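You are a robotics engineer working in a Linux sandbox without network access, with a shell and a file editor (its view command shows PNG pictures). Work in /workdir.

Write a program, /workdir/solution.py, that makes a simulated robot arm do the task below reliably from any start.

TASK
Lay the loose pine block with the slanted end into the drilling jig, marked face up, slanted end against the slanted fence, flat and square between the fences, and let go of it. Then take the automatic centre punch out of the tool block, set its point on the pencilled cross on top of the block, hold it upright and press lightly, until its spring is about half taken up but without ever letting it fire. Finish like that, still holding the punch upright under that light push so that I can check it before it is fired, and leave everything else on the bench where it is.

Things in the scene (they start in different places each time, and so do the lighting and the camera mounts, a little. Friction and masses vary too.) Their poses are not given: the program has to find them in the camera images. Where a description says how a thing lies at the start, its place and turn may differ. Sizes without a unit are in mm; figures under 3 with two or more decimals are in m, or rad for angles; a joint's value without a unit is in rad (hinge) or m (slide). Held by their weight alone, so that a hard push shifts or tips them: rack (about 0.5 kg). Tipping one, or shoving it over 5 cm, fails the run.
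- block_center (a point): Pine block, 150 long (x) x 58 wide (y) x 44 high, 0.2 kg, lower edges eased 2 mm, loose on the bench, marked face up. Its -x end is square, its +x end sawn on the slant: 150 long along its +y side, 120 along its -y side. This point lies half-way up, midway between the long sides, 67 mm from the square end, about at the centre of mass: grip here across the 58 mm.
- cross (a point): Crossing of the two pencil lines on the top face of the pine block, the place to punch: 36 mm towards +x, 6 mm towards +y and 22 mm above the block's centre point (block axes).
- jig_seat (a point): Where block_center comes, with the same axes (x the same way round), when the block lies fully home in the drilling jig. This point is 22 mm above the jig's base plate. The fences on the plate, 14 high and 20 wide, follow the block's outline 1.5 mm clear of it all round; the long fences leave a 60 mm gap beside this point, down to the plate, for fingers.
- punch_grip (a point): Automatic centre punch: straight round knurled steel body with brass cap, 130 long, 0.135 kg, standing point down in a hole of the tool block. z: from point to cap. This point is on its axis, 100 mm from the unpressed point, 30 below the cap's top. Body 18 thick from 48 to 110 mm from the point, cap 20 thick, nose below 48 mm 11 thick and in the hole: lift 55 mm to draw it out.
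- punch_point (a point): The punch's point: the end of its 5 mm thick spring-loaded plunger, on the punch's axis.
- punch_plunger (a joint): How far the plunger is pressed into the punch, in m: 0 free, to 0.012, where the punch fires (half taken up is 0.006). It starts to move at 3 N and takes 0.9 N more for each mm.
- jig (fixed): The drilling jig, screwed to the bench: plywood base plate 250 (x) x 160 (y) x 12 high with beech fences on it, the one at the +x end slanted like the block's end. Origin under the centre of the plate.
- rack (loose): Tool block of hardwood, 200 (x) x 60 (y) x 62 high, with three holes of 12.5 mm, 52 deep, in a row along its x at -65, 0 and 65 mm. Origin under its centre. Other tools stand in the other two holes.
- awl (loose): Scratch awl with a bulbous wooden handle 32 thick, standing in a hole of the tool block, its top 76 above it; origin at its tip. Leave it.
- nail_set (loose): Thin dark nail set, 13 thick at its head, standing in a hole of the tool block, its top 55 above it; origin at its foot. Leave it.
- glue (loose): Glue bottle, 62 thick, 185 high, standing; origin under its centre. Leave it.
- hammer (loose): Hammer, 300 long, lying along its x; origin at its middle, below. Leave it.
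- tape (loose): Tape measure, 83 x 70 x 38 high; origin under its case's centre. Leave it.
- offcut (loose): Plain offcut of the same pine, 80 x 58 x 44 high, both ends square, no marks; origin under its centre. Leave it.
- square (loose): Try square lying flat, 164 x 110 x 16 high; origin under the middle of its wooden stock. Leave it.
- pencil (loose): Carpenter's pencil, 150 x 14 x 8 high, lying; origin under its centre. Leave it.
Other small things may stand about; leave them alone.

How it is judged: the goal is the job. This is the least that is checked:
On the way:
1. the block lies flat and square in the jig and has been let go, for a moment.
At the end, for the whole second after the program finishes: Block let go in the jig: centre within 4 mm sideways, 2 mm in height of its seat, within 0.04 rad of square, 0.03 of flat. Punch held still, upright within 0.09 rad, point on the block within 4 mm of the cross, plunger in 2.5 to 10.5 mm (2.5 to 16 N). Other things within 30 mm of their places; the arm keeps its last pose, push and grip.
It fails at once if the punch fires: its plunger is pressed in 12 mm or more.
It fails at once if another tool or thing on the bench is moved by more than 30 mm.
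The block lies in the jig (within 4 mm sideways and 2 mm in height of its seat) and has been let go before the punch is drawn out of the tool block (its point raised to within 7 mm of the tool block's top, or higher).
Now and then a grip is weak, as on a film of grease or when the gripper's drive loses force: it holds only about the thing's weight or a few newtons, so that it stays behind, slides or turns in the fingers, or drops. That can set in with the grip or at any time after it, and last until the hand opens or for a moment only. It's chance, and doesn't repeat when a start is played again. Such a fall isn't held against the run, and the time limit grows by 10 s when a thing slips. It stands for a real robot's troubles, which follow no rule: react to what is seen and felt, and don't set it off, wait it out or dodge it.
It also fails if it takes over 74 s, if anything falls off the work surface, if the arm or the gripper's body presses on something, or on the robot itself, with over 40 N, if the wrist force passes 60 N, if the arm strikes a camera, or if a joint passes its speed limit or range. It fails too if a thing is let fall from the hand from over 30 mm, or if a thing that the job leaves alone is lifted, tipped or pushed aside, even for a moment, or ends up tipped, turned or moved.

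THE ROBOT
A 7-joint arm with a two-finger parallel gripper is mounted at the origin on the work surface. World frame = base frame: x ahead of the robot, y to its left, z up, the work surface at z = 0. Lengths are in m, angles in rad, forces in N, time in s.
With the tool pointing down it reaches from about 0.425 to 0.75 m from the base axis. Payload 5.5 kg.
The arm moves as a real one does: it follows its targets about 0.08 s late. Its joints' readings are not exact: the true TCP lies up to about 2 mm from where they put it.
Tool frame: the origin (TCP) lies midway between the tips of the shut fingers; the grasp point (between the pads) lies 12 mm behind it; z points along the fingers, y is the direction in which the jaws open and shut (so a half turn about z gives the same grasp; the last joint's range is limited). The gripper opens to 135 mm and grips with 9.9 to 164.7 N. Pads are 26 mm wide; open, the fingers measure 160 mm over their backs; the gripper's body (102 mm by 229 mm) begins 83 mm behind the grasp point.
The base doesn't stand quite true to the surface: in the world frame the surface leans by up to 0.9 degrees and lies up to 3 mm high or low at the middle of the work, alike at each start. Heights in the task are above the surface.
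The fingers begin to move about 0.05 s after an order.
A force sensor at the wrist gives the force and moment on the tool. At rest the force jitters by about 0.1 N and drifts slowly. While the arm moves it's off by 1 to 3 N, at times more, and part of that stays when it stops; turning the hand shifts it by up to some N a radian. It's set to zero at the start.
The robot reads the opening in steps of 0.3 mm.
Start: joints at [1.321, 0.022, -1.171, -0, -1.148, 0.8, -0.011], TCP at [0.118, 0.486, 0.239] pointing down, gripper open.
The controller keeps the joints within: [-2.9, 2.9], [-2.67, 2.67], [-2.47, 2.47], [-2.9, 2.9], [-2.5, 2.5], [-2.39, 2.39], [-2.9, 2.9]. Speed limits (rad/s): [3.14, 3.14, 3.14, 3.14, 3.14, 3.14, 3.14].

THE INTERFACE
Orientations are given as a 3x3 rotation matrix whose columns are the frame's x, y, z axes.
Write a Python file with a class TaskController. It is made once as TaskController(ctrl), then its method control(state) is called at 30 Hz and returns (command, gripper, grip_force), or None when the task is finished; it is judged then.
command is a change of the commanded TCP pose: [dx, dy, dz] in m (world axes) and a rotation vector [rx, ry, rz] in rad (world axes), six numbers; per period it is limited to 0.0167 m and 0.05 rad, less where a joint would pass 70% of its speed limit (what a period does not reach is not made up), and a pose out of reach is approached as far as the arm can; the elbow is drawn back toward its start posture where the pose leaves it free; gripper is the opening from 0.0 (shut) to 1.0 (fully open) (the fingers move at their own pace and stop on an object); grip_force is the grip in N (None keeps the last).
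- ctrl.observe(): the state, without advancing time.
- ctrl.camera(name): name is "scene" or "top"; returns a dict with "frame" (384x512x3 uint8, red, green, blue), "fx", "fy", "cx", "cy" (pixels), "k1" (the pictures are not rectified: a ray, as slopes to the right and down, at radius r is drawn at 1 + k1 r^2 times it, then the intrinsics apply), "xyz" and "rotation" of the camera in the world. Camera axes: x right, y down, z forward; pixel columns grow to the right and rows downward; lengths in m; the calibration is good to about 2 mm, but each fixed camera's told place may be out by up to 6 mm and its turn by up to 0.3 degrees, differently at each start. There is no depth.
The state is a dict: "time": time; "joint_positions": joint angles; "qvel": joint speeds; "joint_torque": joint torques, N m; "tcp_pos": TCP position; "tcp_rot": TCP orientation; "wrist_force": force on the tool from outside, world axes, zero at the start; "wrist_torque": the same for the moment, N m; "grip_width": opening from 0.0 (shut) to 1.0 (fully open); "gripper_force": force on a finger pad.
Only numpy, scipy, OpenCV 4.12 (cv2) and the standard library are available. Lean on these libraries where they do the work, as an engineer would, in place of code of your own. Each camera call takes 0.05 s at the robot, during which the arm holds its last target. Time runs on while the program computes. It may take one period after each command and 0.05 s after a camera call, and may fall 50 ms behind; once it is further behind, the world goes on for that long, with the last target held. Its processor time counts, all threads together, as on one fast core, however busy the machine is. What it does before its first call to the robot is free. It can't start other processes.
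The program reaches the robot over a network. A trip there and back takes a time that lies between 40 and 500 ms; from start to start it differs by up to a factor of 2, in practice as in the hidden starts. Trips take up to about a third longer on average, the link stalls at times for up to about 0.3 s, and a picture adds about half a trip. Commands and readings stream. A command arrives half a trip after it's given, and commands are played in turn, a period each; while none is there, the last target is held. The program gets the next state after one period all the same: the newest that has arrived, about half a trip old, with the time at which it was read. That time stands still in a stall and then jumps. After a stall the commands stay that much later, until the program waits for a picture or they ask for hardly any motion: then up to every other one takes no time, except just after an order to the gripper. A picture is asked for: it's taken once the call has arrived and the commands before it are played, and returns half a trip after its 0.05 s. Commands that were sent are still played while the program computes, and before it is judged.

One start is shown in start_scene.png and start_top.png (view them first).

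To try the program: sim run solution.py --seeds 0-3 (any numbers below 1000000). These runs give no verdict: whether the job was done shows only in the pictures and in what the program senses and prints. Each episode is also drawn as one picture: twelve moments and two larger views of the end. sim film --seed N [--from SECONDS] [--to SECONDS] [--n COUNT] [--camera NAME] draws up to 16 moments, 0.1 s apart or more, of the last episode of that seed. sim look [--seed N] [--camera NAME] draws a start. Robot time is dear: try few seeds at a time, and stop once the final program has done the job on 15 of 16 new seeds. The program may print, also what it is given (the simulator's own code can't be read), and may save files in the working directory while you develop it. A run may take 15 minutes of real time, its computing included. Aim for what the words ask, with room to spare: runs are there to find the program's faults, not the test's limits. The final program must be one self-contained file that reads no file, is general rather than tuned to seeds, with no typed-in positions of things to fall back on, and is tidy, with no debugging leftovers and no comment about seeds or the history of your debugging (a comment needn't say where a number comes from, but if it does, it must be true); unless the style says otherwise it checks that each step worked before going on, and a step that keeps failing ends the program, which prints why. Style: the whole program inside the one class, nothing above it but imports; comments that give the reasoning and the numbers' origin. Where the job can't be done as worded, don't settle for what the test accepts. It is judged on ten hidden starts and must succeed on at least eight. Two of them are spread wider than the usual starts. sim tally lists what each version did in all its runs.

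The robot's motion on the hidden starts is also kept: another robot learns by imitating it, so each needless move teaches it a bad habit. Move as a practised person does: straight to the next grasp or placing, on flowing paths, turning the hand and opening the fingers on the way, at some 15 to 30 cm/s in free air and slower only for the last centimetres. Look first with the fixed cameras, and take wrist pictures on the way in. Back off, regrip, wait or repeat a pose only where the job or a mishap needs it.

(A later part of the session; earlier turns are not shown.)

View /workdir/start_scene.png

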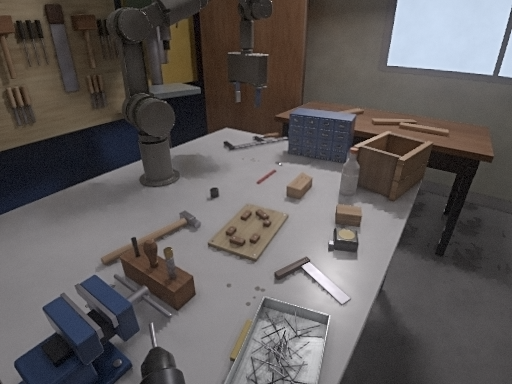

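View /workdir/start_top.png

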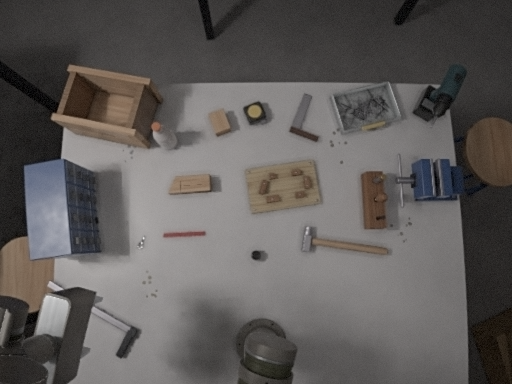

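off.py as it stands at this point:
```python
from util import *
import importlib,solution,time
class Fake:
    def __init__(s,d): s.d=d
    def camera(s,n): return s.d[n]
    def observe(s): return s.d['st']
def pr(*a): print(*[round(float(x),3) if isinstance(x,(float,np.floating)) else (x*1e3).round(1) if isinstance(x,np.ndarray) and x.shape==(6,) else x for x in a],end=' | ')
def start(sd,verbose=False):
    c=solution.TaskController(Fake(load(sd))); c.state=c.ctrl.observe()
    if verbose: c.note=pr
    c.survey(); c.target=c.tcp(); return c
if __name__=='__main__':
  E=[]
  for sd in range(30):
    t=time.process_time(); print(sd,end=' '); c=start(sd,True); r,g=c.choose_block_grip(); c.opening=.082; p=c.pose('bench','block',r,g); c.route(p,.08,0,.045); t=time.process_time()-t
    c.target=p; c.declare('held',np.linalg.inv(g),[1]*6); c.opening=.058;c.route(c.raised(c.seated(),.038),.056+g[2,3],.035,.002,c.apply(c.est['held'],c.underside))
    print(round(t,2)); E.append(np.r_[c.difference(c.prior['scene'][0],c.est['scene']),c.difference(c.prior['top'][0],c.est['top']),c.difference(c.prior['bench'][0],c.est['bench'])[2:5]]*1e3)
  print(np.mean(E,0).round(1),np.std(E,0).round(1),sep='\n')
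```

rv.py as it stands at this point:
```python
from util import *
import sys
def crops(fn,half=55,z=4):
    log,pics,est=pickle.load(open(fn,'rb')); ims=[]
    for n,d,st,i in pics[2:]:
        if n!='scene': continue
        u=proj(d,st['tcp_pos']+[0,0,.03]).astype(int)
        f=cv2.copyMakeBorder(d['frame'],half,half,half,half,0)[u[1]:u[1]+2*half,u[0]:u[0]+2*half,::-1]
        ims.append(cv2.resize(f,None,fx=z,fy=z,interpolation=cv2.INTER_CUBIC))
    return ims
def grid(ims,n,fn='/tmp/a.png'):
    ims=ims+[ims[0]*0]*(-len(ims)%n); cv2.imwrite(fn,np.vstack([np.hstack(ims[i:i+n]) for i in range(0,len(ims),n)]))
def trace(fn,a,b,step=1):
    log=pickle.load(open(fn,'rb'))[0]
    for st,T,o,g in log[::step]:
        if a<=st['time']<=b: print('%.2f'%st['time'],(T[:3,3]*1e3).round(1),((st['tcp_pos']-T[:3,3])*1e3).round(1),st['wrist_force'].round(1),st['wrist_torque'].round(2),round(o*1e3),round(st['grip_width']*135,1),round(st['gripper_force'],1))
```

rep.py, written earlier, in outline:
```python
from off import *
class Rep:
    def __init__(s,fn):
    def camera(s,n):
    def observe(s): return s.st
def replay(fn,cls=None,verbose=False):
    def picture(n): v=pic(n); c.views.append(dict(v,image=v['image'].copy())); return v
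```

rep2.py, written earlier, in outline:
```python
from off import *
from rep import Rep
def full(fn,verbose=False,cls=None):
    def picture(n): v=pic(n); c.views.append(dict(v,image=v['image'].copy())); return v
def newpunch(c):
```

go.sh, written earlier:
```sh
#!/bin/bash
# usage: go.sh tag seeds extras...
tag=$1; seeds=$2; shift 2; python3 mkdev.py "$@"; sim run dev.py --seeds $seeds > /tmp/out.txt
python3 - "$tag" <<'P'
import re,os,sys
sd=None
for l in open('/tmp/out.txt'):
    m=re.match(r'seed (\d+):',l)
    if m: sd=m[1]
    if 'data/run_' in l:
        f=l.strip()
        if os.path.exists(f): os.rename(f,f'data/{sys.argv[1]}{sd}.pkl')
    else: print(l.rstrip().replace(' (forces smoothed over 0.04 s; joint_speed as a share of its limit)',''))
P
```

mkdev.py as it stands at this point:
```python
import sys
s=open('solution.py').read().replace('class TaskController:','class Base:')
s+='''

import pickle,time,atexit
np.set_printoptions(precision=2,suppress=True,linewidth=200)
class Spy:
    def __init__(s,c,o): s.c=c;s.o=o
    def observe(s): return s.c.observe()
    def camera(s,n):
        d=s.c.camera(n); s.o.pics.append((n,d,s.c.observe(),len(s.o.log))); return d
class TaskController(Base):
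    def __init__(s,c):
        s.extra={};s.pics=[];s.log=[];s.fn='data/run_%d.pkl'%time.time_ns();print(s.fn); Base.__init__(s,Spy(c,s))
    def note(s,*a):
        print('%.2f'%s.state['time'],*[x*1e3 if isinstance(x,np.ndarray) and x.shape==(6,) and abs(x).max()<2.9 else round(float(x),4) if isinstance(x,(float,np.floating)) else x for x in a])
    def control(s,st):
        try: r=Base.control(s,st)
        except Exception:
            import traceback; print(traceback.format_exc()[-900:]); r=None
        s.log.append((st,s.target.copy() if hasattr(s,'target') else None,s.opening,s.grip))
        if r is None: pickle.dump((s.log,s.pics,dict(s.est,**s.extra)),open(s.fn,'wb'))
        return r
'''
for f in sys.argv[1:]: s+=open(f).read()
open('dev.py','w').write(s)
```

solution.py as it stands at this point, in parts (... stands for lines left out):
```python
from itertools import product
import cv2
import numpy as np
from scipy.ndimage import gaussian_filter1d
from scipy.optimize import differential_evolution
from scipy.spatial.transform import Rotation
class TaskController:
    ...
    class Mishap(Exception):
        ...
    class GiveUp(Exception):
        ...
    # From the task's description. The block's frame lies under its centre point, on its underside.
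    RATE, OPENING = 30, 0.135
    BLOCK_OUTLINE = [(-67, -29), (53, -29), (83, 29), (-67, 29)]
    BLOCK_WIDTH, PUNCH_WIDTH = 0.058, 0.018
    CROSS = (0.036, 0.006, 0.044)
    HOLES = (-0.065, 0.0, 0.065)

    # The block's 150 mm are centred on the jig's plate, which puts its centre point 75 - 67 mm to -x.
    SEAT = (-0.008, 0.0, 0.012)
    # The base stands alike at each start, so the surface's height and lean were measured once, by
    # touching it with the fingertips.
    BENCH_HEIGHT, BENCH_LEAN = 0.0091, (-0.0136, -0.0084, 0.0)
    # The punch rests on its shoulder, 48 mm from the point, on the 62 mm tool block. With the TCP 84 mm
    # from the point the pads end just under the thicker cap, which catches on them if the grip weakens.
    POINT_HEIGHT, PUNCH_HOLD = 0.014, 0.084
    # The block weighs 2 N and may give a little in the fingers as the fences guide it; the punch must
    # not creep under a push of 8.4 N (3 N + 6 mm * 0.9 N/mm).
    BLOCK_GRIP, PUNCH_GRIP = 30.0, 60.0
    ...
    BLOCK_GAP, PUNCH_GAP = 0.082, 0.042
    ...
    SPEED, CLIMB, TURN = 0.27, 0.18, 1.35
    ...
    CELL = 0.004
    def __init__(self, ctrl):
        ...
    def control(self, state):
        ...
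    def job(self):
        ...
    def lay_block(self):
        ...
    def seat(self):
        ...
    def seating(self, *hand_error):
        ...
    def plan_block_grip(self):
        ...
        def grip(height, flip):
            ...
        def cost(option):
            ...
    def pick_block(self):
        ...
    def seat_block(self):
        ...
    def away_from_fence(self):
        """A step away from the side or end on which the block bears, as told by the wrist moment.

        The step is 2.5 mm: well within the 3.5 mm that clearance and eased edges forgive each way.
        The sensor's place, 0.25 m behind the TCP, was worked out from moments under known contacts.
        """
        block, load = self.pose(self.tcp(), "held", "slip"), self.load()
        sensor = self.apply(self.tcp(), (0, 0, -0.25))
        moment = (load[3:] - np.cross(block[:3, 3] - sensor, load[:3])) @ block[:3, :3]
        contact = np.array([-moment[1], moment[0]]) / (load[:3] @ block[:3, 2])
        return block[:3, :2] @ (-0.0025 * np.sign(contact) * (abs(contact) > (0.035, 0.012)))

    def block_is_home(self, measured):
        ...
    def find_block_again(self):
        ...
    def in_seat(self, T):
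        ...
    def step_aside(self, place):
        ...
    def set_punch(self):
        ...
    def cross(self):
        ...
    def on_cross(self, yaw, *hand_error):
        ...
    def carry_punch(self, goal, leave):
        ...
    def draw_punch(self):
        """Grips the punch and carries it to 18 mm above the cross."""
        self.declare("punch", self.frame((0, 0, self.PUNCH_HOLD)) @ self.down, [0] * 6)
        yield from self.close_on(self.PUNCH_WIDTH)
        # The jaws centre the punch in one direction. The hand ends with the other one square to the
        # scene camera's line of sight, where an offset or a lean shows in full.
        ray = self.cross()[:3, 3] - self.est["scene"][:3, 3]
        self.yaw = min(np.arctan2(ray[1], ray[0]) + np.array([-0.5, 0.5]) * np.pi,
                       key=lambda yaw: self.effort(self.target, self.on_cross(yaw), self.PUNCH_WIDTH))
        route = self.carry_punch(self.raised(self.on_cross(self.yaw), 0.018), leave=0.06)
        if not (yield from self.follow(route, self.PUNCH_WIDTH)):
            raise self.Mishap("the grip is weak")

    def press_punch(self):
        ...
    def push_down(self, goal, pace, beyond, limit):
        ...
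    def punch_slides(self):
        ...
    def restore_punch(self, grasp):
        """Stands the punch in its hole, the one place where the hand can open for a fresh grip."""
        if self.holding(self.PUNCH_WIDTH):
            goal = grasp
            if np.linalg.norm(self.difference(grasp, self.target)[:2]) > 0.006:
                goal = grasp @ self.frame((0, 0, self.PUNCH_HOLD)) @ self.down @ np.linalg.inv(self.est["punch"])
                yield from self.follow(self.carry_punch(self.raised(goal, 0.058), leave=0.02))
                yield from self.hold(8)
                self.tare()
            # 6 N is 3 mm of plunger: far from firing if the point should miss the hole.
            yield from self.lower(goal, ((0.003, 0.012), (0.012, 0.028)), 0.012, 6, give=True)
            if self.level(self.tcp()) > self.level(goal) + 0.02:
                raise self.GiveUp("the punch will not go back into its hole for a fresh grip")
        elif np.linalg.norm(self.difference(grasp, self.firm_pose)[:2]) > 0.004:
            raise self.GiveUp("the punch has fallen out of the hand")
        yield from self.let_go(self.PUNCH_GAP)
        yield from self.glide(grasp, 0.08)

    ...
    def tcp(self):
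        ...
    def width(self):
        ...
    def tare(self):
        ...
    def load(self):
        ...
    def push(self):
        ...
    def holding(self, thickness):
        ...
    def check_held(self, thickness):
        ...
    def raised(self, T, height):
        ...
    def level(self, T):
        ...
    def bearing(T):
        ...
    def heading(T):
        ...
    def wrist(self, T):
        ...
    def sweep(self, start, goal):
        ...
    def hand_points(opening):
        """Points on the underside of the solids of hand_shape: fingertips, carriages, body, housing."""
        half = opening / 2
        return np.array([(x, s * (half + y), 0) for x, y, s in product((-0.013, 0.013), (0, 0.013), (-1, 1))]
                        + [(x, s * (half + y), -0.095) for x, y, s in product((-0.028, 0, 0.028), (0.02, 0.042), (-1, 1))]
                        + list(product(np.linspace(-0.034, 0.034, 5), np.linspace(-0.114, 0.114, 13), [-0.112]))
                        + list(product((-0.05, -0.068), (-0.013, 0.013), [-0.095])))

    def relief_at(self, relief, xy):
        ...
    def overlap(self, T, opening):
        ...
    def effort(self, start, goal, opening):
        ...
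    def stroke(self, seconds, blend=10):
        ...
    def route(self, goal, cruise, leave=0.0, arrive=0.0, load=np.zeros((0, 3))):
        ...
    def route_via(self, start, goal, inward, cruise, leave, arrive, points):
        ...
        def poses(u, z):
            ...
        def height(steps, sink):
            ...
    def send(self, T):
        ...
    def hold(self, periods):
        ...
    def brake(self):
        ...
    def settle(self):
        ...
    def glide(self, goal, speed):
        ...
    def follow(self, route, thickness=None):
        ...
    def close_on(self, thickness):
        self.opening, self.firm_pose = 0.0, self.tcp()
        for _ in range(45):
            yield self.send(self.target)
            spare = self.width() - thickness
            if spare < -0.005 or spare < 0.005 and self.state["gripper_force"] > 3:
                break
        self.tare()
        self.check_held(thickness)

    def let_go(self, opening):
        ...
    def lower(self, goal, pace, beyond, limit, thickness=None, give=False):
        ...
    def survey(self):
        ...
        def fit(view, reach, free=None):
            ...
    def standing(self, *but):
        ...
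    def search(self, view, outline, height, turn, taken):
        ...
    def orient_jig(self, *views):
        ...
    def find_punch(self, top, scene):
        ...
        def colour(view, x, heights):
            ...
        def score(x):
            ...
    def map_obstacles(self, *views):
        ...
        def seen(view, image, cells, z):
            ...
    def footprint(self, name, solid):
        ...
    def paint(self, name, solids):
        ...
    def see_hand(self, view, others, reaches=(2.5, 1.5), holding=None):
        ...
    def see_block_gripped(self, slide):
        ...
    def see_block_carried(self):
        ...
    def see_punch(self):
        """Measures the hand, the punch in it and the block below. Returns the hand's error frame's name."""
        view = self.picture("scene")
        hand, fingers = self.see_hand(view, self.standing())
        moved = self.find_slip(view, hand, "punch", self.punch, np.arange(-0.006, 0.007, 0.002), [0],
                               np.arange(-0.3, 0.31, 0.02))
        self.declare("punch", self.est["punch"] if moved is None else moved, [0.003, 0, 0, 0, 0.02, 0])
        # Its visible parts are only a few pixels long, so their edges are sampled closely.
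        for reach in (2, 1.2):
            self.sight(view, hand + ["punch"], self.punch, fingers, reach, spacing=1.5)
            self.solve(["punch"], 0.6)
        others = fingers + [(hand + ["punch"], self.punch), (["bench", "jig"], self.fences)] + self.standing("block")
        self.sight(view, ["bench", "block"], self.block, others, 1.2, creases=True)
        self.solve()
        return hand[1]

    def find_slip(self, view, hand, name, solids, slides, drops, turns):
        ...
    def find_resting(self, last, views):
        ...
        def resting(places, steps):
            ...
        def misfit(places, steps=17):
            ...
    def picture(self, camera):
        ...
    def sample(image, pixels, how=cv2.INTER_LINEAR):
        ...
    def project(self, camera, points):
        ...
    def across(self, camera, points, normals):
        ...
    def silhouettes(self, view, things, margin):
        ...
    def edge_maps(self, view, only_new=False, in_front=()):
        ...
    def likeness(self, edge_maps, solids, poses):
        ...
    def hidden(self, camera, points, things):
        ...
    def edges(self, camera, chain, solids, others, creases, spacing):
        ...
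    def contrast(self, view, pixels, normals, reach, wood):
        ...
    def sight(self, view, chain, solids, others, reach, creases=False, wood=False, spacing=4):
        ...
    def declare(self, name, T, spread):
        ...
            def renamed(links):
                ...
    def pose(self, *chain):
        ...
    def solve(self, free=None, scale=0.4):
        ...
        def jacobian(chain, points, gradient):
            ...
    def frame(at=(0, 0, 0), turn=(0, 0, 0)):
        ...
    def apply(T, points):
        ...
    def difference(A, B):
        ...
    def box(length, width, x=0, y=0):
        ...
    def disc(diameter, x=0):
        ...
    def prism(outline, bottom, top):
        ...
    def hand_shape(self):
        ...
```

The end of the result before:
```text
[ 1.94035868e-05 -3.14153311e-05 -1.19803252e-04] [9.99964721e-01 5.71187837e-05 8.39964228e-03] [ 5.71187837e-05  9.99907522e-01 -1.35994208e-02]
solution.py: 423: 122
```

```bash
cd /workdir && python3 - <<'E'
s=open('solution.py').read()
def rep(a,b):
    global s
    assert s.count(a)==1,a
    s=s.replace(a,b)
rep("BENCH_HEIGHT, BENCH_LEAN = 0.0091,","BENCH_HEIGHT, BENCH_LEAN = -0.0001,")
rep("""    # The base stands alike at each start, so the surface's height and lean were measured once, by
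    # touching it with the fingertips.""","""    # The base stands alike at each start, so the surface's lean and its height at the base axis were
    # worked out once, from touching it with the fingertips.""")
rep("    # The block's 150 mm are centred on the jig's plate, which puts its centre point 75 - 67 mm to -x.","    # In pictures of the jig the block's 150 mm are centred on the plate: its centre point is 75 - 67 mm to -x.")
rep("The sensor's place, 0.25 m behind the TCP, was worked out from moments under known contacts.","The sensor lies 0.25 m behind the TCP, by the ratio of moment to force in sideways contacts.")
rep("""        return np.array([(x, s * (half + y), 0) for x, y, s in product((-0.013, 0.013), (0, 0.013), (-1, 1))]
                        + [(x, s * (half + y), -0.095) for x, y, s in product((-0.028, 0, 0.028), (0.02, 0.042), (-1, 1))]
                        + list(product(np.linspace(-0.034, 0.034, 5), np.linspace(-0.114, 0.114, 13), [-0.112]))
                        + list(product((-0.05, -0.068), (-0.013, 0.013), [-0.095])))
""","""        return np.array([*product((-0.013, 0.013), np.outer((-1, 1), (half, half + 0.013)).flat, [0]),
                         *product((-0.028, 0, 0.028), np.outer((-1, 1), (half + 0.02, half + 0.042)).flat, [-0.095]),
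                         *product(np.linspace(-0.034, 0.034, 5), np.linspace(-0.114, 0.114, 13), [-0.112]),
                         *product((-0.05, -0.068), (-0.013, 0.013), [-0.095])])
""")
open('solution.py','w').write(s)
m=open('mkdev.py').read()
m=m.replace("    def control(s,st):","""    def lower(s,goal,*a,**k):
        t=s.state['time']; r=yield from Base.lower(s,goal,*a,**k); s.note('lower',r[0],r[1],s.difference(goal,s.tcp()),s.load()[:3],'%.1fs'%(s.state['time']-t)); return r
    def close_on(s,t):
        try: yield from Base.close_on(s,t)
        finally: s.note('closed',s.width(),s.state['gripper_force'])
    def find_resting(s,last,views):
        t=time.process_time(); T,sc=Base.find_resting(s,last,views); s.note('resting',len(views),sc,s.difference(last,T),'level',s.level(T),'cpu',time.process_time()-t); return T,sc
    def plan_block_grip(s):
        r=Base.plan_block_grip(s); s.note('grip',r[0],r[1][2,3]); return r
    def see_block_carried(s):
        r=Base.see_block_carried(s); s.note('carried',s.difference(s.prior['held'][0],s.est['held']),s.difference(np.eye(4),s.est['slip'])); return r
    def see_punch(s):
        r=Base.see_punch(s); s.note('punch',s.difference(s.cross(),s.pose(s.tcp(),r,'punch'))[:3]*1e3,'tip x',s.est['punch'][0,3],'push',s.push()); return r
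    def control(s,st):""")
open('mkdev.py','w').write(m)
E
cat > t12.py <<'E'
from off import *
import glob,v3
for sd in range(30):
    c=start(sd); d=v3.TaskController(Fake(load(sd))); d.state=d.ctrl.observe(); d.survey(); d.target=d.tcp()
    a,b=c.plan_block_grip(),d.plan_block_grip()
    print(sd,[round(abs(c.difference(c.pose('bench',n),d.pose('bench',n))).max()*1e3,2) for n in ('jig','rack','block')],c.hole==d.hole,a[0]==b[0] and np.allclose(a[1],b[1]),end=' | ')
print()
m=[]
for fn in glob.glob('data/[gh]*.pkl'):
    log,pics,est=pickle.load(open(fn,'rb'))
    for n,d,st,i in pics[2:]:
        m.append(np.linalg.norm(st['tcp_pos']-log[i-1][1][:3,3]))
print(np.sort(m)[-8:],len(m))
t=load(0)['top']; print(t['xyz'],t['fx'],t['xyz'][2]/t['fx'])
E
python3 t12.py; awk 'length>120{print FILENAME": "FNR": "length}' solution.py
```

```text
0 [np.float64(0.02), np.float64(0.02), np.float64(0.05)] True True | 1 [np.float64(0.02), np.float64(0.03), np.float64(0.15)] True True | 2 [np.float64(0.02), np.float64(0.02), np.float64(0.05)] True True | 3 [np.float64(0.02), np.float64(0.02), np.float64(0.02)] True True | 4 [np.float64(0.02), np.float64(0.05), np.float64(0.02)] True False | 5 [np.float64(0.18), np.float64(0.22), np.float64(0.18)] True True | 6 [np.float64(0.02), np.float64(0.02), np.float64(0.06)] True True | 7 [np.float64(0.02), np.float64(0.02), np.float64(0.05)] True True | 8 [np.float64(0.02), np.float64(0.02), np.float64(0.02)] True True | 9 [np.float64(0.02), np.float64(0.36), np.float64(0.02)] True True | 10 [np.float64(0.03), np.float64(0.02), np.float64(0.07)] True True | 11 [np.float64(0.02), np.float64(0.02), np.float64(0.02)] True True | 12 [np.float64(0.02), np.float64(0.05), np.float64(0.02)] True True | 13 [np.float64(0.02), np.float64(0.03), np.float64(0.02)] True True | 14 [np.float64(0.02), np.float64(0.03), np.float64(0.05)] True True | 15 [np.float64(0.02), np.float64(0.03), np.float64(0.02)] True True | 16 [np.float64(0.02), np.float64(0.02),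 np.float64(0.08)] True True | 17 [np.float64(0.03), np.float64(0.05), np.float64(0.03)] True True | 18 [np.float64(0.02), np.float64(0.06), np.float64(0.07)] True True | 19 [np.float64(0.02), np.float64(0.14), np.float64(0.3)] True True | 20 [np.float64(0.02), np.float64(0.02), np.float64(0.02)] True True | 21 [np.float64(0.03), np.float64(0.03), np.float64(0.02)] True True | 22 [np.float64(0.03), np.float64(0.04), np.float64(0.02)] True True | 23 [np.float64(0.02), np.float64(0.29), np.float64(0.04)] True True | 24 [np.float64(0.02), np.float64(0.03), np.float64(0.03)] True True | 25 [np.float64(0.02), np.float64(0.02), np.float64(0.02)] True True | 26 [np.float64(0.02), np.float64(0.04), np.float64(0.03)] True True | 27 [np.float64(0.02), np.float64(0.02), np.float64(0.06)] True True | 28 [np.float64(0.02), np.float64(0.03), np.float64(0.03)] True True | 29 [np.float64(0.02), np.float64(0.02), np.float64(0.07)] True True | 
[0.0021 0.0022 0.0022 0.0022 0.0024 0.0028 0.003  0.004 ] 72
[0.3434 0.0159 1.2215] 342.77993556895575 0.00356340818517239
```

```bash
cd /workdir && cat > x_inj.py <<'E'

class Inj(TaskController):
    pass
_ctl=TaskController.control
def control(s,st):
    f=s.__dict__.setdefault('f',{})
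    st=dict(st)
    if f.get('spoof') and s.opening==0: st['gripper_force']=s.grip
    r=_ctl(s,st)
    if r is None: return r
    cmd,g,force=r
    blk=s.opening==0 and s.grip==30 and 'held' in s.est and s.looks>=2
    pun=s.opening==0 and s.grip==60
    n=len(s.log)
    if blk:
        d=np.hypot(*(s.target[:2,3]-s.seat()[:2,3]))
        if 'b' not in f and (MODE[0] in 'WG' or MODE[0]=='D' and d<0.2 or MODE[0]=='J' and d<0.012): f['b']=n; s.note('INJECT block')
        if 'b' in f and 'bdone' not in f:
            if MODE[0]=='W': g=0.0585/0.135
            if MODE[0]=='G': f['spoof']=1; g=0.0585/0.135 if s.level(s.tcp())<0.04 and n<f['b']+25 else 0
            if MODE[0] in 'DJ' and n<f['b']+8: g=0.064/0.135
    elif 'b' in f: f['bdone']=1; f['spoof']=0 if not pun else f.get('spoof')
    if pun:
        if 'p' not in f and (MODE[1]=='L' and st['gripper_force']>3 or MODE[1] in 'SM' and s.looks>=f.setdefault('l0',s.looks)+1 and s.push()>4): f['p']=n; s.note('INJECT punch')
        if 'p' in f and 'pdone' not in f:
            if MODE[1]=='L': g=0.0185/0.135
            if MODE[1]=='S' or MODE[1]=='M' and n<f['p']+10: g=0.0181/0.135
    elif 'p' in f: f['pdone']=1
    return cmd,g,force
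TaskController.control=control
E
for m in "WS 20" "GL 21"; do set -- $m; echo "MODE='$1'" > x_mode.py; ./go.sh i $2 x_slip.py x_inj.py x_mode.py; done
```

```text
seed 20: ran (33.48 s, 0.97 s of it while the program computed)
  peaks: {'wrist_N': 20.59, 'joint_speed': 0.2}
  printed:
    0.26 grip 0 0.016
    5.53 closed 0.0578 29.6685
    5.79 INJECT block
    5.92 GRIP CHANGE 1.0858 58.1491
    Block: the grip is weak; setting it down to grip again
    7.39 lower False 0.0 [-0.47  0.15 -0.52  0.11 -1.73 -0.5 ] [ 0.03 -0.02 -0.19] 1.2s
    8.05 closed 0.0578 29.9939
    11.25 carried [ 1.76 -0.02  0.89 -0.37 -0.9   1.54] [ 0.01 -0.   -0.51 -0.   -4.52  0.  ]
    13.74 lower True 0.0 [ 0.   -0.12  0.72  0.13 -1.19  0.03] [-0.39 -0.3   3.76] 2.5s
    Block: in the jig, measured 0.1 mm from its seat
    16.84 closed 0.0184 4.7997
    19.38 punch [ 2.42  1.92 19.17] tip x -0.0008 push -1.715
    20.74 INJECT punch
    20.98 lower True 0.0046 [-0.41  0.33  4.31 -0.09 -2.46  0.31] [-0.52  0.52  7.06] 1.6s
    20.98 GRIP CHANGE 20.4849 18.1325
    21.32 punch [ 0.68 -0.05 -5.95] tip x -0.0004 push 8.056
    Punch: it slides in the fingers under the push
    26.07 lower True 0.0 [-0.12 -0.08 -4.93 -0.51 -1.47 -0.37] [-0.65 -0.73  7.97] 2.3s
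    26.84 closed 0.0184 3.3346
    29.58 punch [-0.77  2.39 19.27] tip x 0.0014 push -1.9192
    31.67 lower True 0.0048 [-0.41  0.41  6.69  0.22 -1.69  0.06] [-0.23  0.02  7.32] 2.1s
    32.03 punch [ 1.56 -1.72 -8.71] tip x -0.0 push 8.7029
    Punch: held 2.3 mm from the cross, leaning 0.001 rad, at 8.7 N (plunger in 6.3 mm)
seed 20 drawn, picture: /workdir/pics/film_55_20.png
1 run
seed 21: ran (24.51 s, 0.97 s of it while the program computed)
  peaks: {'wrist_N': 14.3, 'joint_speed': 0.58}
  printed:
    0.21 grip 0 0.016
    5.23 closed 0.0578 29.9901
    5.42 INJECT block
    6.08 GRIP CHANGE 30.0 56.2733
    6.11 GRIP CHANGE 30.0 51.5839
    6.14 GRIP CHANGE 30.0 45.9565
    6.17 GRIP CHANGE 30.0 41.2671
    6.21 GRIP CHANGE 30.0 33.4514
    6.23 GRIP CHANGE 30.0 28.4493
    Block: it is not between the fingers
    6.67 resting 1 0.6064 [  1.43   0.23 -48.95  -1.06  -5.35  29.86] level -0.0 cpu 0.096
    6.67 grip 0 0.022
    8.18 closed 0.0578 29.564
    8.51 GRIP CHANGE 21.7412 57.8365
    8.78 GRIP CHANGE 29.9998 57.8365
    11.34 carried [-0.71 -0.04 -0.86  0.05  2.38  1.27] [-0.06 -0.   -2.18 -0.   -0.55  0.  ]
    12.95 lower True 0.002 [-0.64  1.55 -2.9   6.01 -3.79  0.01] [-3.66  2.77 10.98] 1.6s
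    Block: in the jig, measured 1.6 mm from its seat
    15.76 closed 0.0178 60.9104
    15.76 INJECT punch
    15.89 GRIP CHANGE 15.4395 18.4451
    Punch: the grip is weak
    17.43 lower True 0.0 [ 1.01 -3.67 -0.68 -1.72  0.03  0.72] [-8.03  0.97  9.2 ] 1.3s
    18.09 closed 0.0178 60.7318
    20.96 punch [ 1.2  -1.28 19.95] tip x -0.0035 push -0.6673
    22.75 lower True 0.0053 [ 0.04  0.04  6.12  0.17 -1.59 -0.16] [-1.05 -0.16  7.53] 1.8s
    23.07 punch [-0.11  0.7  -7.48] tip x -0.0024 push 8.7717
    Punch: held 0.7 mm from the cross, leaning 0.008 rad, at 8.8 N (plunger in 6.4 mm)
seed 21 drawn, picture: /workdir/pics/film_56_21.png
1 run
```

```bash
cd /workdir && sim tally | tail -3; python3 -c "
from rv import *
log=pickle.load(open('data/i21.pkl','rb'))[0]
q=np.array([l[0]['qvel'] for l in log]); t=np.array([l[0]['time'] for l in log]); i=abs(q).max(1).argmax(); print(t[i],q[i])
trace('data/i21.pkl',15.2,18.6,2); print();  trace('data/i21.pkl',5.4,8.3,2); print(); trace('data/i21.pkl',11.3,13.3,2)
"
```

```text
version 10, dev.py: 1 runs, on seeds 20; peak wrist force 21 N, highest fall 0 mm, largest shift of a thing to be left alone 0 mm
version 11, dev.py: 1 runs, on seeds 21; peak wrist force 14 N, highest fall 0 mm, largest shift of a thing to be left alone 3 mm
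The program as it stands hasn't run.
9.6083 [ 0.5021 -0.0071 -0.0118 -0.0009 -0.0031 -0.0035  1.8311]
15.25 [539.  346.2 107.7] [ 0.   0.1 30.9] [-0.4  0.5  0.1] [ 0.09 -0.02 -0.  ] 42 41.9 0.0
15.32 [539.  346.1 101.1] [ 0.1  0.2 25. ] [-0.2  1.3 -0.6] [ 0.08 -0.01 -0.  ] 42 41.9 0.0
15.39 [539.1 346.   98.3] [-0.2  0.  14.8] [-0.9 -1.5 -0.7] [0.08 0.   0.01] 42 41.9 0.0
15.45 [539.1 346.   97.9] [-0.4 -0.1  7.5] [-0.1 -0.6 -1.4] [ 0.08 -0.01 -0.01] 42 41.9 0.0
15.52 [539.1 346.   97.9] [-0.4 -0.1  2.4] [-0.3 -0.6 -1.4] [ 0.07 -0.01 -0.01] 0 41.9 0.0
15.59 [539.1 346.   97.9] [-0.3 -0.   0.7] [-0.6 -0.4 -0.4] [ 0.07  0.01 -0.  ] 0 41.9 0.0
15.66 [539.1 346.   97.9] [-0.1  0.2  0.7] [-0.3 -0.4  0.4] [ 0.07 -0.   -0.01] 0 35.0 0.0
15.72 [539.1 346.   97.9] [0.1 0.2 0.7] [ 1.2 -0.7  0.8] [ 0.01 -0.13  0.01] 0 23.4 0.1
15.78 [539.1 346.   98.4] [0.3 0.4 0.2] [-0.3  1.3 -1.7] [0.26 0.04 0.  ] 0 17.8 59.9
15.86 [539.  346.1 101.3] [ 0.4  0.4 -2.7] [-0.1 -0.2 -1.1] [0.17 0.03 0.01] 0 17.8 59.9
15.92 [539.  346.2 108.2] [ 0.5  0.3 -9.7] [-0.8 -0.6  0.3] [ 0.07  0.13 -0.  ] 0 18.4 8.4
15.98 [538.9 346.2 113.3] [  0.5   0.2 -14.7] [-1.  -0.3  0.8] [0.11 0.12 0.  ] 0 18.8 5.4
16.06 [538.9 346.3 115.1] [  1.6   0.9 -13.5] [-1.2 -0.5 -2.5] [0.14 0.12 0.  ] 0 18.4 4.0
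16.12 [538.6 346.3 114.6] [ 2.1  1.  -7.4] [-0.3 -0.3 -1.5] [ 0.13  0.19 -0.01] 0 18.4 4.1
16.19 [538.1 346.4 112.7] [ 2.3  0.7 -2. ] [-0.5  0.3 -1.3] [0.1  0.05 0.01] 0 18.4 4.2
16.26 [537.5 346.5 110.9] [2.5 0.3 0.7] [-0.3 -0.1 -1.8] [ 0.09 -0.04 -0.01] 0 18.4 4.2
16.32 [536.9 346.5 109. ] [ 2.5 -0.1  2.5] [ 0.3 -1.3 -2.1] [ 0.01 -0.05  0.  ] 0 18.4 4.2
16.38 [535.6 346.6 107.3] [ 3.4 -0.   4.2] [ 0.8  0.1 -1. ] [ 0.16 -0.13  0.01] 0 18.4 4.2
16.46 [534.8 346.8 105.7] [ 2.6 -0.5  4.8] [ 1.8 -0.4 -0.7] [ 0.12 -0.72  0.02] 0 18.8 5.8
16.52 [534.3 347.  104.4] [ 2.2 -0.4  4.6] [ 1.8 -0.4 -0.8] [ 0.09 -0.62  0.01] 0 18.8 5.3
16.58 [534.3 347.  103.2] [ 1.4 -0.2  4.3] [ 1.3 -1.1 -1. ] [ 0.1  -0.53  0.02] 0 18.8 5.1
16.65 [534.6 347.  102.1] [ 0.3 -0.   3.8] [ 0.8 -0.2 -0.6] [ 0.1 -0.5  0. ] 0 18.8 4.9
16.72 [535.  347.  101.2] [-0.5  0.   3.3] [ 0.9 -0.7 -0.3] [ 0.1  -0.5   0.01] 0 18.8 5.0
16.79 [535.2 347.1 100.4] [-0.7 -0.   3.1] [ 0.9 -0.5 -0.7] [ 0.1  -0.51  0.02] 0 18.8 4.9
16.86 [535.3 347.2  99.6] [-0.7 -0.1  3.4] [ 0.8 -0.4 -0.5] [ 0.07 -0.43 -0.01] 0 18.8 4.7
16.93 [535.3 347.4  98.8] [-0.7 -0.2  3.7] [ 0.7 -0.4 -0.8] [ 0.07 -0.37  0.01] 0 18.8 4.6
16.98 [535.3 347.5  98. ] [-0.6 -0.3  4.1] [ 0.8 -0.5 -0.7] [ 0.06 -0.32  0.01] 0 18.8 4.5
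17.06 [535.3 347.6  97.2] [-0.6 -0.4  4.2] [ 0.6 -0.2 -0.6] [ 0.05 -0.31  0.  ] 0 18.8 4.5
17.12 [535.3 347.8  96.7] [-0.6 -0.6  4.2] [ 0.7 -0.5 -0.6] [ 0.04 -0.31  0.01] 0 18.8 4.5
17.19 [535.3 347.9  96. ] [-0.6 -0.7  4.2] [ 1.  -0.5 -0.7] [ 0.04 -0.31  0.  ] 0 18.8 4.5
17.25 [535.3 348.1  95.7] [-0.5 -0.8  4.2] [ 0.5 -0.7 -0.4] [ 0.05 -0.27  0.  ] 0 18.8 4.5
17.32 [535.2 348.1  95.4] [ 0.  -0.6  4.2] [-0.7 -1.1 -0.6] [0.05 0.   0.  ] 0 18.4 4.1
17.38 [535.  348.1  94.6] [ 0.4 -0.4  4.2] [-0.8 -0.7 -1.7] [ 0.08 -0.01  0.  ] 0 18.4 4.2
17.46 [535.  348.1  94.6] [ 1.  -0.   3.9] [-0.4 -0.6  8.2] [-0.05  0.06 -0.02] 42 18.4 4.1
17.52 [535.  348.1  94.6] [1.  0.1 3.4] [-0.8 -0.8  8.7] [-0.05  0.1  -0.01] 42 18.4 4.1
17.59 [535.4 347.9  94.9] [0.2 0.3 2.1] [-0.8 -0.8  0.1] [ 0.06  0.03 -0.01] 42 25.3 0.0
17.65 [537.  347.1  96.2] [-1.8  1.1  0. ] [-0.3 -0.5 -0.1] [ 0.07  0.03 -0.01] 42 35.3 0.0
17.72 [538.7 346.2  97.6] [-3.6  1.8 -1.9] [-0.1 -0.3  0.5] [ 0.07  0.01 -0.  ] 42 40.3 0.0
17.78 [539.1 346.   97.9] [-4.2  1.9 -3.4] [-1.6 -1.1  0.2] [0.04 0.06 0.02] 42 41.6 0.0
17.86 [539.1 346.   97.9] [-3.1  2.4 -4. ] [-0.8 -0.1 -0.5] [ 0.09  0.01 -0.02] 0 41.9 0.0
17.93 [539.1 346.   97.9] [-1.3  3.  -2.9] [-0.6 -0.8 -0.2] [ 0.1  -0.03  0.01] 0 41.9 0.0
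17.98 [539.1 346.   97.9] [-0.8  2.8 -2. ] [ 0.2 -0.6  0.1] [ 0.07 -0.01  0.01] 0 36.6 0.0
18.05 [539.1 346.   97.9] [-0.8  2.2 -1.3] [-0.2 -0.5  0.6] [ 0.07  0.02 -0.  ] 0 25.0 0.0
18.12 [539.1 346.   98.4] [-0.7  1.6 -1.3] [-1.6  0.  -1.5] [0.25 0.26 0.  ] 0 17.8 60.0
18.18 [539.  346.1 101.3] [-0.4  1.2 -4. ] [-1.5  0.5 -1.7] [ 0.25  0.28 -0.01] 0 17.8 60.0
18.25 [539.  346.2 108.2] [ -0.1   0.8 -10.5] [-1.9 -0.1 -1.8] [ 0.24  0.3  -0.01] 0 17.8 60.0
18.32 [538.9 346.3 118.7] [  0.3   0.5 -18.7] [-2.3 -0.1 -3.4] [ 0.2   0.37 -0.  ] 0 17.8 60.0
18.38 [538.8 346.5 130.4] [  0.9   0.5 -26.2] [-2.1 -0.2 -3.6] [ 0.11  0.44 -0.01] 0 17.8 60.0
18.46 [538.7 346.6 142.2] [  1.7   0.8 -28.6] [-1.2 -0.1 -2.1] [ 0.06  0.12 -0.01] 0 17.8 60.0
18.52 [538.6 346.8 153.6] [  1.9   0.7 -30.5] [-0.9 -0.1 -0.1] [ 0.08 -0.02  0.01] 0 17.8 60.0
18.59 [538.6 346.6 162.5] [  1.9   0.9 -26.5] [-1.2 -0.1 -1.5] [ 0.09 -0.01  0.  ] 0 17.8 60.0

5.50 [ 433.9 -343.9   24.8] [0.5 0.7 0.1] [0.6 0.3 0.6] [ 0.11 -0.09  0.  ] 0 57.8 30.0
5.57 [ 433.8 -343.9   27.6] [ 0.5  0.7 -2.7] [0.7 0.4 0.7] [ 0.12 -0.08  0.01] 0 57.8 30.0
5.64 [ 433.8 -343.8   34.2] [ 0.5  0.6 -9.3] [ 0.2 -0.2  0.2] [ 0.02  0.04 -0.02] 0 58.5 30.0
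5.70 [ 433.7 -343.7   44. ] [  0.6   0.4 -19.1] [0.3 0.2 0.2] [ 0.08  0.01 -0.  ] 0 58.5 30.0
5.78 [ 433.6 -343.5   55.2] [  0.9  -0.7 -28.2] [ 3.  -1.9 -4. ] [-0.03 -0.05 -0.01] 0 58.5 30.0
5.84 [ 433.5 -343.3   65.9] [  0.1  -0.3 -30.7] [ 1.5 -2.4 -1.7] [-0.06  0.03 -0.02] 0 58.5 30.0
5.90 [ 434.  -342.    74.3] [ -0.8  -1.3 -28.5] [-0.3 -1.6 -2. ] [-0.    0.05 -0.01] 0 58.5 30.0
5.97 [ 435.8 -337.3   78.9] [ -2.5  -6.1 -18.6] [-1.5 -0.9  0.6] [ 0.05  0.03 -0.01] 0 58.5 30.0
6.04 [ 439.8 -327.9   80.1] [ -6.2 -15.7  -9.8] [-1.9 -2.6  0.6] [-0.03  0.05  0.01] 0 58.5 30.0
6.11 [ 444.4 -316.6   80.2] [ -9.9 -24.5  -3.3] [-2.1 -1.1  2.4] [-0.15  0.13 -0.01] 0 51.6 30.0
6.17 [ 446.6 -311.5   80.2] [ -9.1 -23.9  -0.3] [-2.9 -0.3  0. ] [-0.15  0.17  0.01] 0 41.3 30.0
6.23 [ 447.1 -310.2   80.2] [ -4.  -16.1   3.2] [-0.1  0.7  1. ] [ 0.11 -0.08 -0.04] 0 28.4 30.0
6.31 [ 447.1 -310.2   80.2] [-0.3 -7.5  4.3] [-0.1  1.5 -0.5] [ 0.23 -0.03 -0.03] 82 13.4 0.0
6.37 [ 447.1 -310.2   80.2] [ 0.7 -4.6  4.4] [0.5 0.6 0. ] [ 0.12  0.   -0.02] 82 4.1 0.0
6.43 [ 447.1 -310.2   80.2] [ 0.7 -3.2  3.8] [-0.1  0.1 -0.3] [ 0.06  0.04 -0.01] 82 9.1 0.0
6.51 [ 447.1 -310.2   80.2] [ 0.  -2.   2.8] [ 0.2 -0.6 -0.1] [ 0.05  0.05 -0.02] 82 22.2 0.0
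6.80 [ 447.1 -310.2   80.5] [-0.9  0.7  0.6] [-0.2 -0.5  0.1] [ 0.04  0.04 -0.01] 82 77.8 0.0
6.87 [ 447.1 -310.2   82.1] [-0.6  0.7 -1.2] [ 0.   0.3 -0. ] [ 0.05  0.05 -0.01] 82 81.0 0.0
6.94 [ 447.  -310.2   84.8] [-0.1  0.5 -3.8] [ 0.1 -0.3 -0. ] [ 0.04  0.03 -0.03] 82 81.9 0.0
7.01 [ 446.7 -311.1   87.1] [ 0.2  1.6 -5.8] [ 0.2 -0.1 -0.3] [ 0.03  0.03 -0.01] 82 81.9 0.0
7.08 [ 445.5 -314.7   88. ] [ 0.7  5.4 -6.3] [-0.1 -0.9 -0.9] [ 0.04  0.05 -0.01] 82 81.9 0.0
7.13 [ 443.3 -321.7   88.2] [ 3.2 11.8 -5.2] [-0.3  0.1 -1.1] [ 0.07  0.11 -0.03] 82 81.9 0.0
7.20 [ 440.5 -330.3   88.3] [ 6.6 18.8 -2.8] [ 1.3  2.1 -0.3] [ 0.2  -0.05 -0.01] 82 81.9 0.0
7.28 [ 438.2 -337.3   87.9] [ 6.9 20.1  0.7] [ 1.5 -0.2 -2. ] [0.18 0.02 0.  ] 82 81.9 0.0
7.33 [ 437.1 -340.9   85. ] [ 5.3 16.8  5.3] [ 1.8 -1.8  0.1] [ 0.03  0.02 -0.01] 82 81.9 0.0
7.39 [ 436.8 -341.9   78.2] [ 2.5 11.1 12.5] [ 1.2 -2.2  0.6] [-0.04  0.11 -0.  ] 82 81.9 0.0
7.39 [ 436.9 -342.1   68. ] [ 2.4 11.3 22.7] [ 1.2 -2.2  0.6] [-0.04  0.11 -0.  ] 82 81.9 0.0
7.54 [ 437.  -342.3   56.5] [-0.9  2.3 30.9] [ 0.  -0.8 -0.1] [ 0.01  0.08 -0.01] 82 81.9 0.0
7.61 [ 437.1 -342.4   45.3] [-0.9  1.2 40.1] [-0.6 -0.8  4.1] [ 0.01  0.01 -0.  ] 82 81.9 0.0
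7.67 [ 437.1 -342.5   36.6] [-0.8  0.3 40.7] [1.1 0.3 2.9] [0.03 0.04 0.  ] 82 81.9 0.0
7.74 [ 437.2 -342.6   31.8] [-0.6 -0.7 33.2] [ 0.9 -0.6  0.6] [ 0.    0.03 -0.  ] 82 81.9 0.0
7.80 [ 437.2 -342.6   30.4] [-0.6 -0.5 23.2] [-0.8 -0.1 -0.4] [0.01 0.05 0.  ] 82 81.9 0.0
7.88 [ 437.2 -342.6   30.3] [-0.6  0.2 10.9] [-0.1  0.1 -0.6] [ 0.05  0.04 -0.02] 0 81.9 0.0
7.93 [ 437.2 -342.6   30.3] [-0.6  0.4  4.5] [ 0.5  0.4 -1.1] [ 0.04  0.05 -0.  ] 0 81.9 0.0
8.00 [ 437.2 -342.6   30.3] [-0.6  0.4  1.2] [-0.2 -0.1 -0.6] [ 0.04  0.04 -0.01] 0 81.9 0.0
8.07 [ 437.2 -342.6   30.3] [-0.4  0.3  0.6] [-0.1 -0.7 -0.3] [ 0.03  0.05 -0.01] 0 76.3 0.0
8.14 [ 437.2 -342.6   30.3] [-0.3  0.2  0.6] [ 0.1 -0.3  0.3] [ 0.02  0.03 -0.01] 0 63.5 0.0

11.45 [595.8  45.7  75.3] [-0.1  0.7  3.4] [-0.5 -0.3 -2.2] [ 0.06 -0.    0.  ] 0 57.8 30.0
11.53 [595.8  45.5  70.6] [-0.2  0.9  7.6] [-0.5  0.2 -1.7] [ 0.07 -0.01 -0.  ] 0 57.8 30.0
11.59 [595.8  45.2  66. ] [ 0.1  1.  10.7] [-0.5  0.5 -0.9] [ 0.06  0.01 -0.01] 0 57.8 30.0
11.65 [595.7  45.   63.2] [ 0.5  1.2 10.1] [-0.2  0.3 -2.3] [ 0.07 -0.04  0.  ] 0 57.8 30.0
11.72 [595.7  44.8  61. ] [0.3 1.4 7.2] [-0.6 -0.1 -3.4] [ 0.07 -0.01  0.01] 0 57.8 30.0
11.79 [595.8  44.6  59.6] [-0.3  1.5  4.4] [-0.3 -1.2 -1.7] [0.07 0.02 0.  ] 0 57.8 30.0
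11.85 [596.   44.5  58.6] [-0.6  1.6  3.4] [-0.8 -0.3 -2.2] [ 0.06  0.02 -0.01] 0 57.8 30.0
11.92 [596.   44.5  57.6] [-0.5  1.6  2.8] [-1.  -0.4 -2.4] [ 0.06  0.03 -0.01] 0 57.8 30.0
11.98 [596.   44.4  56.7] [-0.1  1.7  2.7] [-0.8 -0.5 -1.9] [ 0.06 -0.01  0.  ] 0 57.8 30.0
12.05 [595.9  44.4  55.8] [0.2 1.8 2.8] [-0.4 -0.  -1.4] [ 0.06 -0.    0.01] 0 57.8 30.0
12.12 [595.8  44.4  54.8] [0.3 1.8 2.7] [-0.9 -0.8 -1.7] [ 0.07 -0.    0.  ] 0 57.8 30.0
12.18 [595.7  44.3  53.9] [0.5 1.8 3. ] [ 0.5 -0.7  0.9] [-0.21 -0.22  0.08] 0 57.8 30.0
12.26 [595.6  44.3  53.2] [1.3 1.9 3. ] [ 2.  -1.  -0.7] [-0.07 -0.67  0.1 ] 0 57.8 30.0
12.32 [595.6  44.1  52.5] [1.4 2.  2.8] [ 2.3 -3.4  3.4] [-0.54 -0.71  0.08] 0 57.8 30.0
12.38 [595.7  44.2  52. ] [1.3 1.5 2.7] [ 2.8 -1.8  2.5] [-0.13 -0.95 -0.18] 0 57.8 30.0
12.45 [596.3  44.2  51.1] [0.8 1.  2.9] [ 3.8 -1.  -1.3] [-0.02 -1.18 -0.25] 0 57.8 30.0
12.52 [597.1  44.3  50.2] [-0.1  0.6  3.1] [ 4.3 -1.4 -0.7] [-0.13 -1.33 -0.28] 0 57.8 30.0
12.58 [598.1  44.3  49.3] [-1.1  0.3  2.9] [ 4.4 -1.6 -0.2] [-0.19 -1.3  -0.27] 0 57.8 30.0
12.65 [598.9  44.2  48.3] [-2.   0.3  2.4] [ 3.6 -2.2 -1.1] [-0.18 -1.29 -0.28] 0 57.8 30.0
12.72 [599.7  44.1  47.4] [-2.7  0.2  1.4] [ 4.  -1.2 -0.6] [-0.17 -1.23 -0.27] 0 57.8 30.0
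12.78 [600.6  44.1  46.5] [-3.6  0.1  0.9] [ 3.9 -0.4 -0.9] [-0.14 -1.12 -0.24] 0 57.8 30.0
12.85 [601.3  44.   45.7] [-4.2 -0.   0.1] [ 4.  -1.2 -0.2] [-0.12 -1.1  -0.25] 0 57.8 30.0
12.92 [601.4  44.   45.2] [-4.3 -0.1 -0.8] [-0.2  1.6  4.4] [ 0.21 -0.11 -0.14] 0 57.8 30.0
12.99 [601.4  44.   45.2] [-3.6 -0.1 -1.1] [-3.6 -0.5 11.3] [-0.49  0.77 -0.14] 82 57.8 30.0
13.05 [601.4  44.   45.2] [-3.4 -0.1 -1.1] [-5.6 -0.4 14.4] [-0.51  1.18 -0.1 ] 82 57.8 30.0
13.12 [601.4  44.   45.3] [-3.  -0.  -1.6] [-0.2 -0.4  0.2] [ 0.07 -0.06  0.01] 82 63.5 0.0
13.18 [601.4  44.   46.7] [-2.8 -0.  -3.2] [-0.4 -0.5  0. ] [ 0.07 -0.01  0.01] 82 74.7 0.0
13.26 [601.3  44.1  51.6] [-2.5 -0.1 -7.9] [-1.2 -0.7 -0.2] [ 0.06  0.01 -0.01] 82 80.3 0.0
```

```bash
cd /workdir && cat > rep3.py <<'E'
from off import *
from rep import Rep
from rep2 import overlay
import sys
def run(fn,ims=None,cls=None):
    r=Rep(fn)
    class C(cls or solution.TaskController):
        def picture(s,n): s.v=super().picture(n); return s.v
        def see_punch(s):
            e=super().see_punch(); T=s.pose(s.tcp(),e,'punch')
            print(fn,'off',(s.difference(s.cross(),T)[:3]*1e3).round(1),'tip',round(s.est['punch'][0,3]*1e3,1),'tilt',round(s.est['punch'][0,2]*1e3),'hand',(s.difference(np.eye(4),s.est[e])*1e3).round(1))
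            if ims is not None: ims.append(overlay(s,s.v,[('scene',e,'punch'),('scene',e),('scene','bench','block')],T[:3,3]+[0,0,.06],40,6))
            return e
    c=C(r)
    for l in r.log:
        try:
            if c.control(l[0]) is None: break
        except IndexError: break
    return c
if __name__=='__main__':
    from rv import grid
    ims=[]
    for f in sys.argv[1:]: run(f'data/{f}.pkl',ims)
    grid(ims[:12],4)
E
python3 rep3.py i20
```

View /tmp/a.png

```text
Block: the grip is weak; setting it down to grip again
Block: in the jig, measured 0.1 mm from its seat
data/i20.pkl off [ 2.4  1.9 19.2] tip -0.8 tilt -1 hand [ 0.   0.2 -0.6  0.8  0.2 -0. ]
data/i20.pkl off [ 0.7 -0.  -5.9] tip -0.4 tilt -1 hand [ 0.   0.1 -0.4 -0.  -0.7  0.4]
Punch: it slides in the fingers under the push
data/i20.pkl off [-0.8  2.4 19.3] tip 1.4 tilt 4 hand [ 0.3  0.2 -0.6  0.2 -0.4 -0. ]
data/i20.pkl off [ 1.6 -1.7 -8.7] tip -0.0 tilt 2 hand [-0.   0.2 -0.6  0.4  0.1 -0.3]
Punch: held 2.3 mm from the cross, leaning 0.001 rad, at 8.7 N (plunger in 6.3 mm)
```

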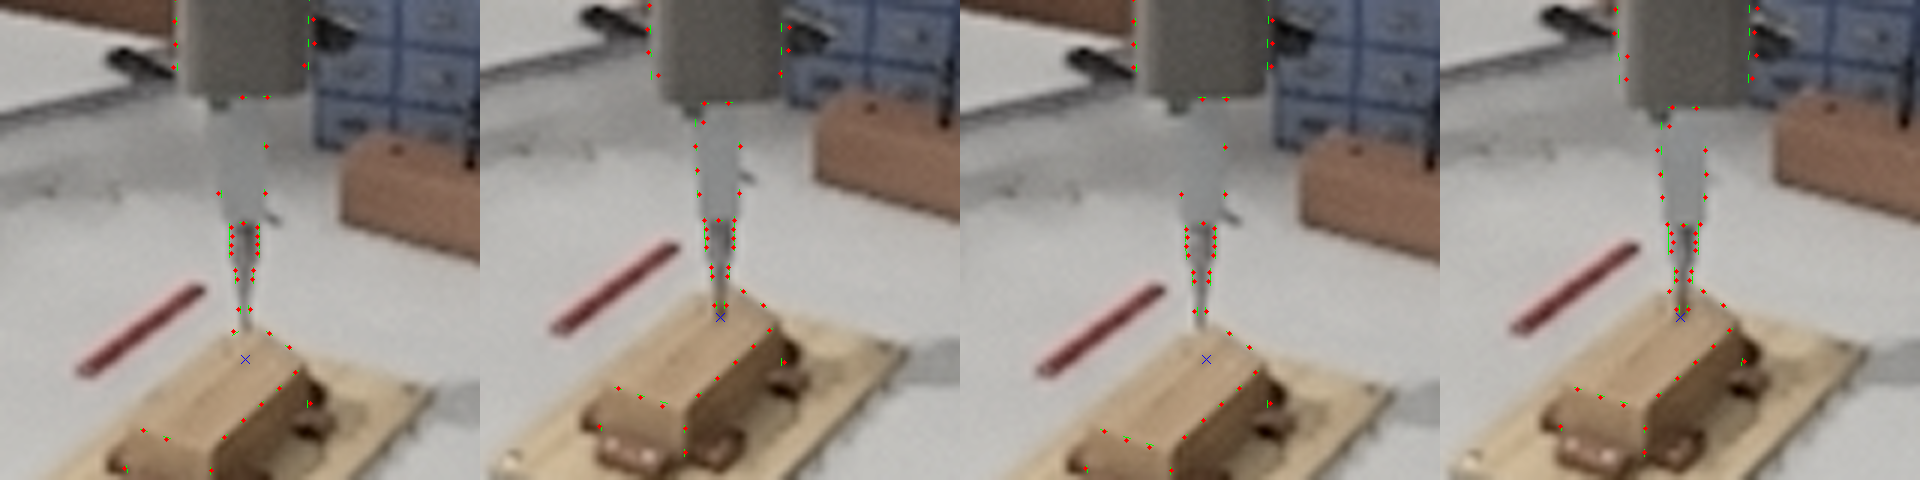

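```bash
cd /workdir && python3 - <<'E'
s=open('solution.py').read()
def rep(a,b):
    global s
    assert s.count(a)==1,a
    s=s.replace(a,b)
rep("""        self.declare("punch", self.frame((0, 0, self.PUNCH_HOLD)) @ self.down, [0] * 6)
""","""        self.declare("punch", self.frame((0, 0, self.PUNCH_HOLD)) @ self.down, [0.003, 0, 0, 0, 0.02, 0])
""")
rep("""        self.declare("punch", self.est["punch"] if moved is None else moved, [0.003, 0, 0, 0, 0.02, 0])
""","""        # Unless it has moved, all pictures of this grip count together: highlights can mislead a single one.
        if moved is not None:
            self.declare("punch", moved, [0.003, 0, 0, 0, 0.04, 0])
""")
rep("""            goal = grasp
            if np.linalg.norm(self.difference(grasp, self.target)[:2]) > 0.006:
""","""            goal, drawn = grasp, np.linalg.norm(self.difference(grasp, self.target)[:2]) > 0.006
            if drawn:
""")
rep("0.012, 6, give=True)","0.012, 6, give=drawn)")
rep("""        self.opening, self.firm_pose = 0.0, self.tcp()
        for _ in range(45):
            yield self.send(self.target)
            spare = self.width() - thickness
            if spare < -0.005 or spare < 0.005 and self.state["gripper_force"] > 3:
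                break
        self.tare()
        self.check_held(thickness)
""","""        \"\"\"Shuts the fingers on a thing. The wrist sensor is zeroed just before the pads meet it.\"\"\"
        self.opening = 0.0
        self.tare()
        for _ in range(45):
            yield self.send(self.target)
            self.firm_pose, spare = self.tcp(), self.width() - thickness
            if spare > 0.008:
                self.tare()
            elif spare < -0.005 or spare < 0.005 and self.state["gripper_force"] > 3:
                break
        self.check_held(thickness)
""")
open('solution.py','w').write(s)
E
sed -i 's/g=0.0181\/0.135/g=0.0188\/0.135/' x_inj.py
for m in "DS 22" "JM 23"; do set -- $m; echo "MODE='$1'" > x_mode.py; ./go.sh i $2 x_slip.py x_inj.py x_mode.py; done
```

```text
seed 22: ran (37.38 s, 0.96 s of it while the program computed)
  peaks: {'wrist_N': 9.36, 'joint_speed': 0.24}
  printed:
    0.23 grip 0 0.016
    5.34 closed 0.0578 29.4384
    6.72 INJECT block
    7.02 GRIP CHANGE 0.0 59.3996
    7.05 GRIP CHANGE 0.0 61.588
    7.12 GRIP CHANGE 0.0 63.4638
    Block: it is not between the fingers
    8.18 resting 1 0.559 [  4.46   6.56 -54.29   0.89 -94.79  33.86] level 0.0062 cpu 0.1079
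    10.15 resting 2 0.5565 [  3.86   6.09 -54.29   0.15 -94.8   17.93] level 0.0062 cpu 0.136
    10.15 grip 0 0.022
    12.53 closed 0.0578 29.8184
    14.65 carried [-1.31  0.1  -0.28 -0.8   9.31 -1.49] [-0.17  0.    1.11 -0.   -0.4  -0.  ]
    15.82 lower True 0.002 [  0.22  -0.63 -12.89   1.57   0.27  -1.57] [ 0.45 -6.69  8.41] 1.2s
    Block: it has landed on a fence (14 mm high); shifting it
    17.93 lower True 0.0006 [-0.02 -0.35 -2.65 -0.33 -1.57  0.13] [-0.79  1.21  3.46] 1.6s
    Block: in the jig, measured 3.0 mm from its seat
    21.09 closed 0.0178 60.0105
    23.87 punch [ 0.69  1.82 21.25] tip x 0.0017 push -1.3075
    25.13 INJECT punch
    25.27 GRIP CHANGE 13.9526 18.4451
    26.37 lower False 0.0044 [-0.24  0.1  15.24  0.23 -1.97 -0.28] [-0.16 -0.14  0.26] 2.5s
    Punch: it slides in the fingers under the push
    32.48 lower False 0.0 [-0.3  -0.04 11.25  0.06 -1.23 -0.24] [ 0.04 -0.16  0.1 ] 3.7s
    33.63 closed 0.0088 0.0
    Punch: it is not between the fingers
    34.53 closed 0.0088 0.0
    Punch: it is not between the fingers
    35.42 closed 0.0103 0.0
    Punch: it is not between the fingers
    Stopped: the punch could not be held firmly in four tries
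seed 22 drawn, picture: /workdir/pics/film_57_22.png
1 run
seed 23: ran (24.91 s, 1.1 s of it while the program computed)
  peaks: {'wrist_N': 13.47, 'joint_speed': 0.57}
  printed:
    0.23 grip 0 0.016
    3.32 closed 0.0578 29.9957
    5.30 INJECT block
    5.43 GRIP CHANGE 0.0 59.3996
    5.47 GRIP CHANGE 0.0 61.588
    5.53 GRIP CHANGE 0.0 63.4638
    Block: the grip is weak; setting it down to grip again
    5.71 GRIP CHANGE 0.0 61.588
    5.73 GRIP CHANGE 0.0 58.4617
    Block: it is not between the fingers
    6.16 resting 1 0.4743 [ -0.44   3.2  -36.59  98.22  89.29 -36.11] level 0.0196 cpu 0.0878
    8.76 resting 2 0.5056 [ -4.85   0.04 -36.28  66.01 109.32  -9.96] level 0.02 cpu 0.128
    8.76 grip 0 0.022
    11.28 closed 0.0578 29.9705
    12.53 carried [-1.01 -0.01 -1.13  0.94 -3.77 -1.89] [ 0.1  -0.    0.77  0.   -1.53 -0.  ]
    15.30 lower True 0.0 [-1.63  0.74 -1.82  1.52 -2.05 -2.71] [-0.68 -0.54  3.24] 2.8s
    Block: in the jig, measured 1.8 mm from its seat
    18.27 closed 0.0178 61.0299
    20.89 punch [ 0.33  4.69 20.22] tip x 0.0031 push -0.4916
    22.10 INJECT punch
    22.23 GRIP CHANGE 14.3643 18.4451
    22.63 GRIP CHANGE 60.1067 17.8199
    23.17 lower True 0.0093 [-0.39  1.27 12.6   2.05 -1.58 -2.37] [-0.42 -0.15  7.04] 2.3s
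    23.49 punch [  0.93   0.69 -14.78] tip x 0.0031 push 8.5444
    Punch: held 1.2 mm from the cross, leaning 0.009 rad, at 8.5 N (plunger in 6.2 mm)
seed 23 drawn, picture: /workdir/pics/film_58_23.png
1 run
```

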